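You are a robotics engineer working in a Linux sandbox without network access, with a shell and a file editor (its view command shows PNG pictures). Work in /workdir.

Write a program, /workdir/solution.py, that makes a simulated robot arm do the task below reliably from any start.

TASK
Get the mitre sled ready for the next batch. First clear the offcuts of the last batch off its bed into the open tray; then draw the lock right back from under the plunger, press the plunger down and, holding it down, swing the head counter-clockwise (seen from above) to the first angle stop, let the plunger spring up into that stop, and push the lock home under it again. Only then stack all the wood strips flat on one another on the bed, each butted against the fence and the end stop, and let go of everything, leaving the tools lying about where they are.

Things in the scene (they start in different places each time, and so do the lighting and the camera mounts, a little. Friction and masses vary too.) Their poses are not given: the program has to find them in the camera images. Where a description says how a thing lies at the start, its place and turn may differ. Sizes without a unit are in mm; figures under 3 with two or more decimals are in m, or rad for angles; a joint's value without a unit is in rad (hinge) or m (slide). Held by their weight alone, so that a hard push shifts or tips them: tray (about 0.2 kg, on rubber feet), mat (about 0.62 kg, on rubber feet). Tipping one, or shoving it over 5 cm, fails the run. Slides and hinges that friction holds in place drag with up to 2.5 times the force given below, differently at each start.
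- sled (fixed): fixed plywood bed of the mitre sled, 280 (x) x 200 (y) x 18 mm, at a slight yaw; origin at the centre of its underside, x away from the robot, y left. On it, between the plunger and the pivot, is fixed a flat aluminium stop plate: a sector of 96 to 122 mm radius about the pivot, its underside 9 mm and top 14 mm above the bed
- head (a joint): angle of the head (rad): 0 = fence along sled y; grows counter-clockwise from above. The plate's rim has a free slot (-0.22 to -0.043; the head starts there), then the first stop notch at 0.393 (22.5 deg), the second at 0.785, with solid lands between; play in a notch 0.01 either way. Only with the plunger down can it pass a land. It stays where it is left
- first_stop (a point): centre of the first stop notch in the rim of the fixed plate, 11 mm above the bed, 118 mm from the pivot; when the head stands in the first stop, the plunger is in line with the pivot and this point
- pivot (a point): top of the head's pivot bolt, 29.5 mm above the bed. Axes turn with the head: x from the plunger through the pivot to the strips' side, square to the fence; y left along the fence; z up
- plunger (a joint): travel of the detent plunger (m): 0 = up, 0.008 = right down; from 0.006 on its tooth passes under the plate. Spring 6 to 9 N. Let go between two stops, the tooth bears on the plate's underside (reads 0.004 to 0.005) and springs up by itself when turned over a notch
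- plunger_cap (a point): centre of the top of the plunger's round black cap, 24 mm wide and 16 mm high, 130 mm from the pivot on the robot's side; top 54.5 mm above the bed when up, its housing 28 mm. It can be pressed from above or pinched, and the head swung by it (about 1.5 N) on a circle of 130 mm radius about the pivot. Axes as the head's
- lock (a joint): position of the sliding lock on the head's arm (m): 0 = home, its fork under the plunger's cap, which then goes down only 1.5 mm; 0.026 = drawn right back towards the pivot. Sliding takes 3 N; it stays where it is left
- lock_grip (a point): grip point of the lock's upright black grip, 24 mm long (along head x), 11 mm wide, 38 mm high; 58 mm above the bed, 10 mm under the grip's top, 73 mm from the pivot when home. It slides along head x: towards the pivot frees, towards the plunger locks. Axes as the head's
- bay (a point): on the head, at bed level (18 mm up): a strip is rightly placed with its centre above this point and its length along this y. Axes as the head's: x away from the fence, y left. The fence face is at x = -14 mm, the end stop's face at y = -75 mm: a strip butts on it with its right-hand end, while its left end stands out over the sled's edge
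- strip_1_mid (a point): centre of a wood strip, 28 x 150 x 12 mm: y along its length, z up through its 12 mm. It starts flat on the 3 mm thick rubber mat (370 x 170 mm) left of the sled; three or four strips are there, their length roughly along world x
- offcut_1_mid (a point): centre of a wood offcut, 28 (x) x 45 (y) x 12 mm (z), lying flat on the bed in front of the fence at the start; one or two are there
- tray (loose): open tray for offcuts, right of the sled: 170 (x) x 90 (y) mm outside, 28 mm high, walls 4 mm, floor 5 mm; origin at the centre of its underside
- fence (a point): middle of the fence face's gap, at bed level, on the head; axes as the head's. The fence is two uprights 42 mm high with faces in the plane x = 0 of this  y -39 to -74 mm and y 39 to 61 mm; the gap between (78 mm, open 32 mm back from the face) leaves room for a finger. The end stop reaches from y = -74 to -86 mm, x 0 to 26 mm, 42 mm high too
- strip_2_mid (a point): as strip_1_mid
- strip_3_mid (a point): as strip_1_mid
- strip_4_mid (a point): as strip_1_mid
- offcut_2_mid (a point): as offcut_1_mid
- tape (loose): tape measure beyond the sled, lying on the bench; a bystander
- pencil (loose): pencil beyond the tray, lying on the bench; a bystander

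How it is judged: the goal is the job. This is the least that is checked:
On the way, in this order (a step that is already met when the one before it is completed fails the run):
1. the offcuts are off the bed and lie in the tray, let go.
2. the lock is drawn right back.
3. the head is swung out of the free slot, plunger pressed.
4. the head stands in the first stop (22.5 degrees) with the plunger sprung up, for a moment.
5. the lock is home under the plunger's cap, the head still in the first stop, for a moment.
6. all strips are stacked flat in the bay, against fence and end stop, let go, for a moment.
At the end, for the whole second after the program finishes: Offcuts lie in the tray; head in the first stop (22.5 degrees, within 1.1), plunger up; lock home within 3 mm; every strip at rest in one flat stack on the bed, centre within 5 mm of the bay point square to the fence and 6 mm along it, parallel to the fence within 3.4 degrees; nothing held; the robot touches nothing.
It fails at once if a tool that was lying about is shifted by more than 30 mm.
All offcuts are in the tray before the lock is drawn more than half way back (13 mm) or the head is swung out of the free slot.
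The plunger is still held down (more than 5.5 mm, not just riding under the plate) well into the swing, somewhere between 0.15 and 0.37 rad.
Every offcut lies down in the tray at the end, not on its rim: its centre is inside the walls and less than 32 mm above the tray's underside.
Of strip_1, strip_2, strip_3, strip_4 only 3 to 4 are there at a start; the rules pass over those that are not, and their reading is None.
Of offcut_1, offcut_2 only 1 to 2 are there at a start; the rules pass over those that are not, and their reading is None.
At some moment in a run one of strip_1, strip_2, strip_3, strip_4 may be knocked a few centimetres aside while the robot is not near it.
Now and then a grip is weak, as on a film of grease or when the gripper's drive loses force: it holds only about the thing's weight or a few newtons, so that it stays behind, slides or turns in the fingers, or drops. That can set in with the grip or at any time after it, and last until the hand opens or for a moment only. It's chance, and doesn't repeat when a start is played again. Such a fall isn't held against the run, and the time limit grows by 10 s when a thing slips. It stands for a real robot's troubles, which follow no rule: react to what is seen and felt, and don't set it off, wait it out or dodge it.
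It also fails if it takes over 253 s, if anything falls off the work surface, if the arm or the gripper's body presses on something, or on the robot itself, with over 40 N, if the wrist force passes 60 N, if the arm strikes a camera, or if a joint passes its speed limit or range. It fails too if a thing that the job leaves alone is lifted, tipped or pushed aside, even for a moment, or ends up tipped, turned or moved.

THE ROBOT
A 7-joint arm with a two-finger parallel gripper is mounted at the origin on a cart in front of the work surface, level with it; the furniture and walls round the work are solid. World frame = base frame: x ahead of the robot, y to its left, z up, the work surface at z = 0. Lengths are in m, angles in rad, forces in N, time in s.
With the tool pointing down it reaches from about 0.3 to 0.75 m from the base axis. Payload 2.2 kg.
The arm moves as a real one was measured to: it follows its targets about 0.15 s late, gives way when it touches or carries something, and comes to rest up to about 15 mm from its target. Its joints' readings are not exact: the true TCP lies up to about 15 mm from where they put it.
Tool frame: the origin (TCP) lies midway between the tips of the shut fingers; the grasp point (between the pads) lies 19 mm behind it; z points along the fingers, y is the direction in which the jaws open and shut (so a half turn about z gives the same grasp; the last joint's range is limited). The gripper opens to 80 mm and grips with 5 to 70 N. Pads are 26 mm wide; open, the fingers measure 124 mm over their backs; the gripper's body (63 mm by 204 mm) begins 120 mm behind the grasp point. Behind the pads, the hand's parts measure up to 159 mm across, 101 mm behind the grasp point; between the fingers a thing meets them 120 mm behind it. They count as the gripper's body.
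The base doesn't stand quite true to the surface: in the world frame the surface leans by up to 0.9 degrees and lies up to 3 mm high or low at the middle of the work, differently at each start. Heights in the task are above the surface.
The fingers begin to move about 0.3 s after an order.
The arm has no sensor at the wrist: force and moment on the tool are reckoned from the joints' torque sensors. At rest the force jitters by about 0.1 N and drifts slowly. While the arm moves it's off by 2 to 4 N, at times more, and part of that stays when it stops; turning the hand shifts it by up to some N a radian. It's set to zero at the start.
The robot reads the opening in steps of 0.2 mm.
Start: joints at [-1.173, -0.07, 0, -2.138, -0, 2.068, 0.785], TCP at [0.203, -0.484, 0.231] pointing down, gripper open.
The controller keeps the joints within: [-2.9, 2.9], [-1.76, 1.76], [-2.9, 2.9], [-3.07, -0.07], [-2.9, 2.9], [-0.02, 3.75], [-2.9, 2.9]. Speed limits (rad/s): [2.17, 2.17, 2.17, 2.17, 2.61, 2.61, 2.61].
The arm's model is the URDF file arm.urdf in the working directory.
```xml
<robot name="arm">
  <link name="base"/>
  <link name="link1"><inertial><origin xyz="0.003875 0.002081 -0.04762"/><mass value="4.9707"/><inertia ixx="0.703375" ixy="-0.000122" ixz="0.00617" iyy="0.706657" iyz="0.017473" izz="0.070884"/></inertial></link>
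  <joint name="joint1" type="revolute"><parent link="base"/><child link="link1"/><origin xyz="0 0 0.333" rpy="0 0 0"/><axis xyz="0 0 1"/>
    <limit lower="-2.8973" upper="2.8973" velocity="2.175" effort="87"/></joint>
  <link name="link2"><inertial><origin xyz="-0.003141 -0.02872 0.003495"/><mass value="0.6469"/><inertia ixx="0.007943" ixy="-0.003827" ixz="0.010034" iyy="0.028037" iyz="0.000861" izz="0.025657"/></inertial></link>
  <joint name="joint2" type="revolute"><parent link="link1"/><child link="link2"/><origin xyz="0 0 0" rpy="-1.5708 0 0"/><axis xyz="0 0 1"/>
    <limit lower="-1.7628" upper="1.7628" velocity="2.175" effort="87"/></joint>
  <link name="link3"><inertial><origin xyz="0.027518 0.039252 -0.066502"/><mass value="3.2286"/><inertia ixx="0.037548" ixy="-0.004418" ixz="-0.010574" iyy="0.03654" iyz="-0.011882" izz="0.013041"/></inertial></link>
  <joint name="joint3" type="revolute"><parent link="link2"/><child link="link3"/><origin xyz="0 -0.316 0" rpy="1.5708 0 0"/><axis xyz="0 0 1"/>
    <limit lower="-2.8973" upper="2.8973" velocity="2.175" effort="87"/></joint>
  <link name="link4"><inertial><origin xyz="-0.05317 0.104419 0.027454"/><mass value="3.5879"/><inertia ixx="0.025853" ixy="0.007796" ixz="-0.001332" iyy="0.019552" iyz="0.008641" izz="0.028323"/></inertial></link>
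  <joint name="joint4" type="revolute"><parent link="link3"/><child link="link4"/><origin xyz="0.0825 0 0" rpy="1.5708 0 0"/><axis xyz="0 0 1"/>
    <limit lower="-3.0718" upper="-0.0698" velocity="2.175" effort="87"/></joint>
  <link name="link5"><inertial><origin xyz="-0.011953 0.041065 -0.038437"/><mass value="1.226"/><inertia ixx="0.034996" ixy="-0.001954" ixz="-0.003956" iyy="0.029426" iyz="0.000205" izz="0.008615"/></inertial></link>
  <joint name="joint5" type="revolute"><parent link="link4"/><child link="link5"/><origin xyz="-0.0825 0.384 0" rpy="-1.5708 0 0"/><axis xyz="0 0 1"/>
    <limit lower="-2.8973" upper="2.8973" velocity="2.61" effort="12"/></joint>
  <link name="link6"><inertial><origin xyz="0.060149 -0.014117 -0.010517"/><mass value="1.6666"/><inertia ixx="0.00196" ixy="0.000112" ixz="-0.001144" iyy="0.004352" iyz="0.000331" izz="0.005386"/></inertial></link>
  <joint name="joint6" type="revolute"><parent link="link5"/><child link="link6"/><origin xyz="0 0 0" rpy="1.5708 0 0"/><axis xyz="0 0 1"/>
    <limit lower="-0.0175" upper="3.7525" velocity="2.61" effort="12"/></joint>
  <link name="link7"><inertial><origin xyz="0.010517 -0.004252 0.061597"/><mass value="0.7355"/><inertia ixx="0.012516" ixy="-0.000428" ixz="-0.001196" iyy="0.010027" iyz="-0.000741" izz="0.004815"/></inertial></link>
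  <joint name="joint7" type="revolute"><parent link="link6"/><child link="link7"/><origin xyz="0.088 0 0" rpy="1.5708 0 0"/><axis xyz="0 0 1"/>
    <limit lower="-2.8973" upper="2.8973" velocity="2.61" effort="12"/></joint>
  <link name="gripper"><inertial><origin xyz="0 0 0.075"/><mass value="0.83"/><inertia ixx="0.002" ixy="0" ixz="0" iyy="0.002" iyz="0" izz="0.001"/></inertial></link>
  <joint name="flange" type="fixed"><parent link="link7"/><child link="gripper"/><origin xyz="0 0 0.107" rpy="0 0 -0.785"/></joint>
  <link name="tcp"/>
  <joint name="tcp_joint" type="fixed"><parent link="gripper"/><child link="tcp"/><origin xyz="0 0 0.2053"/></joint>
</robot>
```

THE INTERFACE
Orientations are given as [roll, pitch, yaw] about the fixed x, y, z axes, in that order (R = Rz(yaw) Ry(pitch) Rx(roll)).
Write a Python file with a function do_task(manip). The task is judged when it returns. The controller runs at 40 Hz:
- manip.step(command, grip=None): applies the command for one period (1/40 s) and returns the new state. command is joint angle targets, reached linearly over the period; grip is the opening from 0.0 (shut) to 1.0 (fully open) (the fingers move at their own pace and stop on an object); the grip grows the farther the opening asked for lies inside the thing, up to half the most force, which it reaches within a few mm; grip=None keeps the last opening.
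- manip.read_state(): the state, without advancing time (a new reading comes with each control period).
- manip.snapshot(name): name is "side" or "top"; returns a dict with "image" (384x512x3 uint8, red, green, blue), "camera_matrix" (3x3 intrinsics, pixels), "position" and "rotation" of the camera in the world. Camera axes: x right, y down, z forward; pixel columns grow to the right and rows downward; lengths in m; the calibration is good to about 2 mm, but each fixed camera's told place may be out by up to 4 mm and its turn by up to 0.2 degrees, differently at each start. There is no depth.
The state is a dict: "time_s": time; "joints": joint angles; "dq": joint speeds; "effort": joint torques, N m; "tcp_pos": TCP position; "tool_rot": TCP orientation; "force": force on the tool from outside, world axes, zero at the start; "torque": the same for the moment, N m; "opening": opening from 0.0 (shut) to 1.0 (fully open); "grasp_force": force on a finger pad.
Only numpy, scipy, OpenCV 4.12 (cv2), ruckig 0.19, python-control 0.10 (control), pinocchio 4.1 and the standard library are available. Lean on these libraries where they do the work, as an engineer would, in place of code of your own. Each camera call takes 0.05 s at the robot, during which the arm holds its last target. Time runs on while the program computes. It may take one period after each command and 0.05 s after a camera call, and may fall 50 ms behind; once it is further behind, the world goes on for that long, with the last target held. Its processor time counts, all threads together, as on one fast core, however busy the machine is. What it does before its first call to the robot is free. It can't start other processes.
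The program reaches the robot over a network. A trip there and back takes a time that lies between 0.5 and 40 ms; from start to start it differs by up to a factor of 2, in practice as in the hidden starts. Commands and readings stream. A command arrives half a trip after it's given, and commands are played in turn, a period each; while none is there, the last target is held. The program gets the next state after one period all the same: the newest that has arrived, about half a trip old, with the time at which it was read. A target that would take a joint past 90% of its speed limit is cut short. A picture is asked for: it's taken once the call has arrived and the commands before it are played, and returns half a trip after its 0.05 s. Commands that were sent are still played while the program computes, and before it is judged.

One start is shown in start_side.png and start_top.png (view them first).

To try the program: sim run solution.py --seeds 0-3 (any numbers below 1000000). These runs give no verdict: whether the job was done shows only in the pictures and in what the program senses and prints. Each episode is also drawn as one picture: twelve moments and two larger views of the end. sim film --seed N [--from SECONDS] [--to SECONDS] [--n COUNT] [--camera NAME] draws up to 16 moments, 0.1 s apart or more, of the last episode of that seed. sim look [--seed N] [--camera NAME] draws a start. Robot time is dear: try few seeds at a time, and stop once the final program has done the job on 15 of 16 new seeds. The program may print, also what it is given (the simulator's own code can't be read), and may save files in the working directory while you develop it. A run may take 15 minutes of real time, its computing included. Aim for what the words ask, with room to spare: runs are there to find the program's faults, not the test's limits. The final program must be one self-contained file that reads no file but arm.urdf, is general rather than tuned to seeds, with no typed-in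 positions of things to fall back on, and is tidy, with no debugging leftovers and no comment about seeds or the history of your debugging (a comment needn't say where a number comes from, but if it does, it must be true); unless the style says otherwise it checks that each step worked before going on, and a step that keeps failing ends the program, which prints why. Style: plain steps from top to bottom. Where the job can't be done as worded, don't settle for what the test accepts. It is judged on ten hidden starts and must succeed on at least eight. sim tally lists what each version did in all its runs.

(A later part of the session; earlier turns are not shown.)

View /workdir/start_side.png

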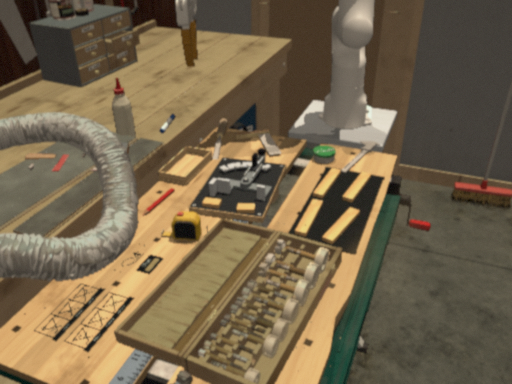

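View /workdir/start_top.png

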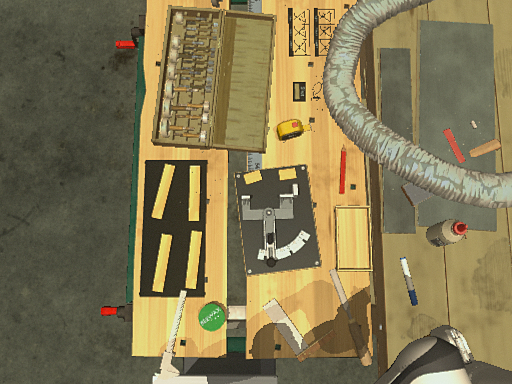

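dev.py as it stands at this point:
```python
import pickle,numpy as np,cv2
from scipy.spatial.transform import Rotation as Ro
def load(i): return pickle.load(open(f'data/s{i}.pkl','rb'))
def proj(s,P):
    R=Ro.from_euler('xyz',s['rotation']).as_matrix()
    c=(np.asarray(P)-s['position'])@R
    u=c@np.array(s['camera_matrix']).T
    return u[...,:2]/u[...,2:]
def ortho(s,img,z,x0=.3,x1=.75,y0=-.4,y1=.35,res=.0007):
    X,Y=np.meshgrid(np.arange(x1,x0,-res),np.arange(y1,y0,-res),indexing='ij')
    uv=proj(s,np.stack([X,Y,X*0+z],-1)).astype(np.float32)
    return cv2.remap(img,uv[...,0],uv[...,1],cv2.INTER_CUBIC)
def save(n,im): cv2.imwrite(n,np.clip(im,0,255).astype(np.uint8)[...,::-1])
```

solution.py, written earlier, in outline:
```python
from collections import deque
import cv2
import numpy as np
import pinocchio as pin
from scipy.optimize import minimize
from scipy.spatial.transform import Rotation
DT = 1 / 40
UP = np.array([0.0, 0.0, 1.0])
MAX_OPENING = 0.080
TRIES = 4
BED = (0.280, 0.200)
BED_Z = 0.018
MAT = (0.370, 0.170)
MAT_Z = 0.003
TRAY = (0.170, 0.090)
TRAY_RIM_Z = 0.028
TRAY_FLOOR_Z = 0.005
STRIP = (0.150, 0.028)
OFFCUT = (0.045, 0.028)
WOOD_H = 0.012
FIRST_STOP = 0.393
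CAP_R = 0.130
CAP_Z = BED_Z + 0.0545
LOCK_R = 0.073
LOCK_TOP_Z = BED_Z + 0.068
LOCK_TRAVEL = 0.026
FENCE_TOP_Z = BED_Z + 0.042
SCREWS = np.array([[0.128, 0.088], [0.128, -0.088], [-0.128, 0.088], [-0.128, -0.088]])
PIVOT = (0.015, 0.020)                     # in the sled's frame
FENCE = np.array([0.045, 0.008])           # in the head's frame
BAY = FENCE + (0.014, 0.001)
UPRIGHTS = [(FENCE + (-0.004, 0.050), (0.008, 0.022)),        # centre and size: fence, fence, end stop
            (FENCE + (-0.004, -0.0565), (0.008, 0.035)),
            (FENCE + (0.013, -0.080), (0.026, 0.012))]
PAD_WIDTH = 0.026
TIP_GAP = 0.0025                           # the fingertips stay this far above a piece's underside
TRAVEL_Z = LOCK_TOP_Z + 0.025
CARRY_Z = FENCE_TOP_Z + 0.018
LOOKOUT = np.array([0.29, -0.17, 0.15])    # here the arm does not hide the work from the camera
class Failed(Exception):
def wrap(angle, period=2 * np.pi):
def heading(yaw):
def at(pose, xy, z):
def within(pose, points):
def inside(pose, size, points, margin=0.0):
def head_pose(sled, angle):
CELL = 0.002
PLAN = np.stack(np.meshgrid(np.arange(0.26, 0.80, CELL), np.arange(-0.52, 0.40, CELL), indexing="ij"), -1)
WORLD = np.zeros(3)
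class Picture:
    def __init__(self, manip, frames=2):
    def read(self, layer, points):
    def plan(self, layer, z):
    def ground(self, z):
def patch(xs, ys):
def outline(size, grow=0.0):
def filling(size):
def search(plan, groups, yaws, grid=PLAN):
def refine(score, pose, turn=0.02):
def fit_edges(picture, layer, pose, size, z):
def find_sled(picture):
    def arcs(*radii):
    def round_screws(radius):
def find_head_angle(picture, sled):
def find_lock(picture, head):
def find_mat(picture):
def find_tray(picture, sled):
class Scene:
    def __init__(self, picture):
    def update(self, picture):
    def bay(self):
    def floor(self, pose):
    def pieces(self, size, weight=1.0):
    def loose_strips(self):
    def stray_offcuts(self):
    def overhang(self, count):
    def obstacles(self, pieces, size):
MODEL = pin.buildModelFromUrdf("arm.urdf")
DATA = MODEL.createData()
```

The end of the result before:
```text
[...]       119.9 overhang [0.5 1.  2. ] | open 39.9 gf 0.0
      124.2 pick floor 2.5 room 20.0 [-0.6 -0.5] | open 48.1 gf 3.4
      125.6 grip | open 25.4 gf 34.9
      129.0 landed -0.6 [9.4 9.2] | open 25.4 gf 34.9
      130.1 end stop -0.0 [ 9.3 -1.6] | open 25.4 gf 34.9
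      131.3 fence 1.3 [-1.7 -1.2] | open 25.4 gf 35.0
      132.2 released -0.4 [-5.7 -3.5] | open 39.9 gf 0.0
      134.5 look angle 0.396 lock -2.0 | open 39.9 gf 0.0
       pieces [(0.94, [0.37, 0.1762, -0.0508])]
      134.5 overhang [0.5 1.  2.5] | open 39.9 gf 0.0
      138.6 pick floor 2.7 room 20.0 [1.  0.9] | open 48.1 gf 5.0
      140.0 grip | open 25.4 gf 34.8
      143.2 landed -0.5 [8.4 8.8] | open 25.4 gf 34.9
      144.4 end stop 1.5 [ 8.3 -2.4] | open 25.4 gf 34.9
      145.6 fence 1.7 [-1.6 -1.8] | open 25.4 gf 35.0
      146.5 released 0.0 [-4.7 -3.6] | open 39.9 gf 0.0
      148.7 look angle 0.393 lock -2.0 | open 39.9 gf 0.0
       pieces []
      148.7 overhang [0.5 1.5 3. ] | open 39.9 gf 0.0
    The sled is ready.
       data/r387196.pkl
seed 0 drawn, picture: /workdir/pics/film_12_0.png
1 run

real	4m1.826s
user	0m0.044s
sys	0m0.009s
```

View /workdir/pics/film_12_0.png

```bash
cd /workdir; cat > pl.py <<'E'
from dev import *
import sys,matplotlib.pyplot as plt
from solution import within,head_pose
d=pickle.load(open(f'data/r{sys.argv[1]}.pkl','rb'));t0,t1=map(float,sys.argv[2:4])
L=[l for l in d['log'] if t0<l['time_s']<t1];t=[l['time_s'] for l in L];g=lambda k:np.array([l[k] for l in L])
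h=head_pose(d['sled'],.393);f,a=plt.subplots(7,1,figsize=(18,16),sharex=True)
for k in('goal','pos'):
    P=np.c_[within(h,g(k)),g(k)[:,2]]*1e3
    for j in range(3):a[j].plot(t,P[:,j])
a[3].plot(t,np.c_[within(np.r_[0,0,h[2]],g('force')),g('force')[:,2]]);a[4].plot(t,g('grasp_force'));a[4].plot(t,g('opening')*80);a[5].plot(t,g('trim'));a[6].plot(t,(g('ref')-g('joints'))*1e3);a[6].legend(range(1,8))
for x in a:x.grid()
plt.tight_layout();plt.savefig('b.png')
E
cat > pv.py <<'E'
from dev import *
import sys
d=pickle.load(open(f'data/r{sys.argv[1]}.pkl','rb'));ix=list(map(int,sys.argv[2:]));print(len(d['pics']))
o=[ortho(d['top'],d['pics'][i].astype(np.float32),.03,x0=.27,x1=.78,y0=-.43,y1=.27,res=.0008) for i in ix]
save('a.png',np.vstack([np.hstack(o[i:i+2]) for i in range(0,len(o),2)]))
E
python3 pl.py 387196 58.5 79.2; python3 pv.py 387196 0 3 6 9
```

View /workdir/a.png

View /workdir/b.png

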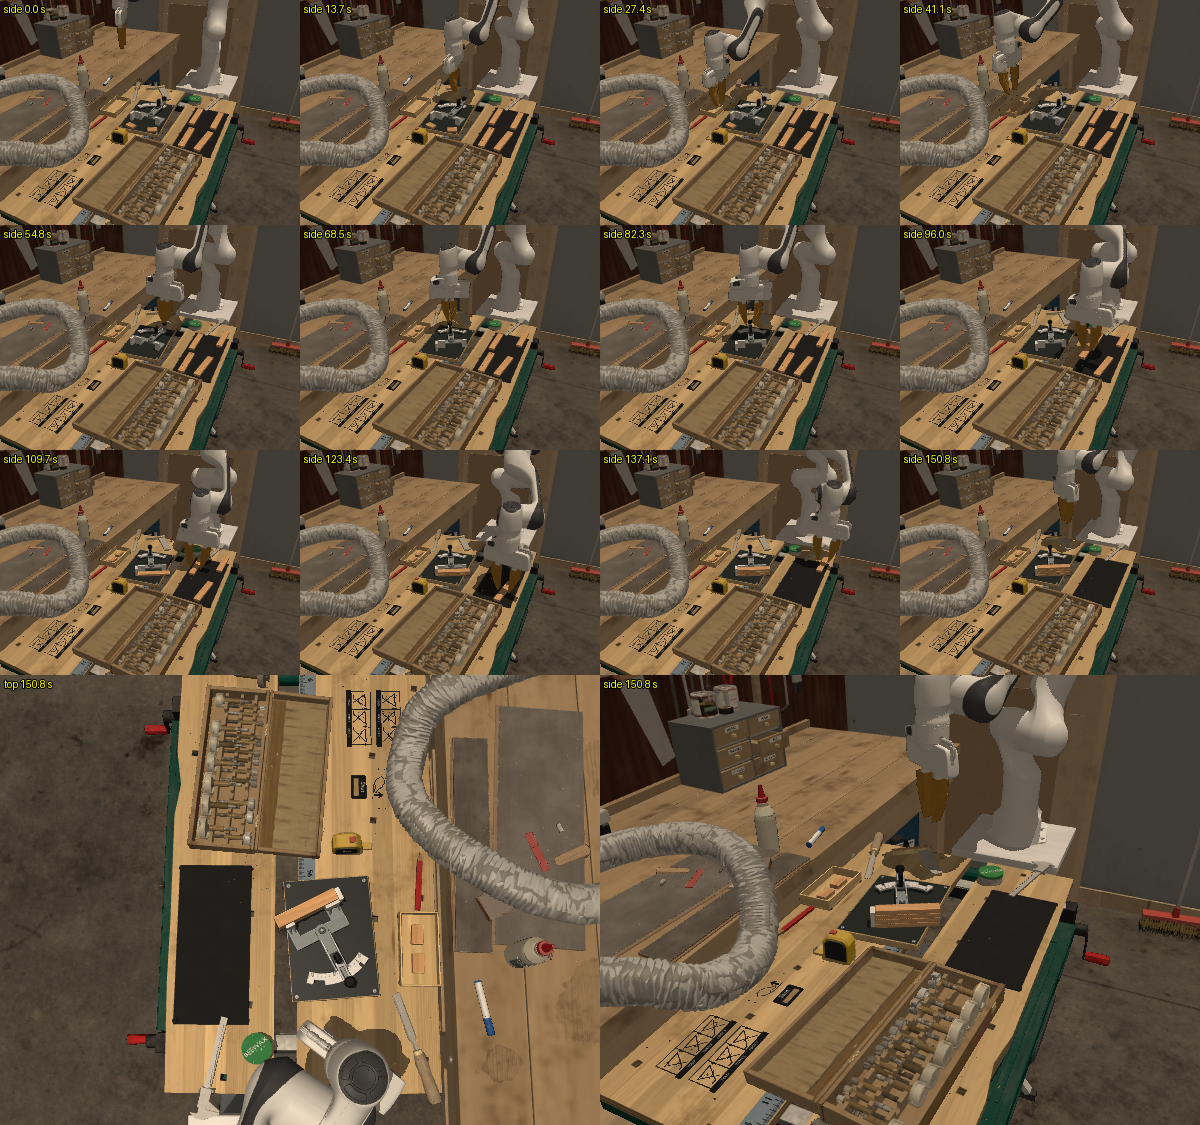

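```text
10
Traceback (most recent call last):
  File "/workdir/pl.py", line 3, in <module>
    from solution import within,head_pose
  File "/workdir/solution.py", line 703
    if not strips:
    ^^
IndentationError: expected an indented block after 'if' statement on line 702
```

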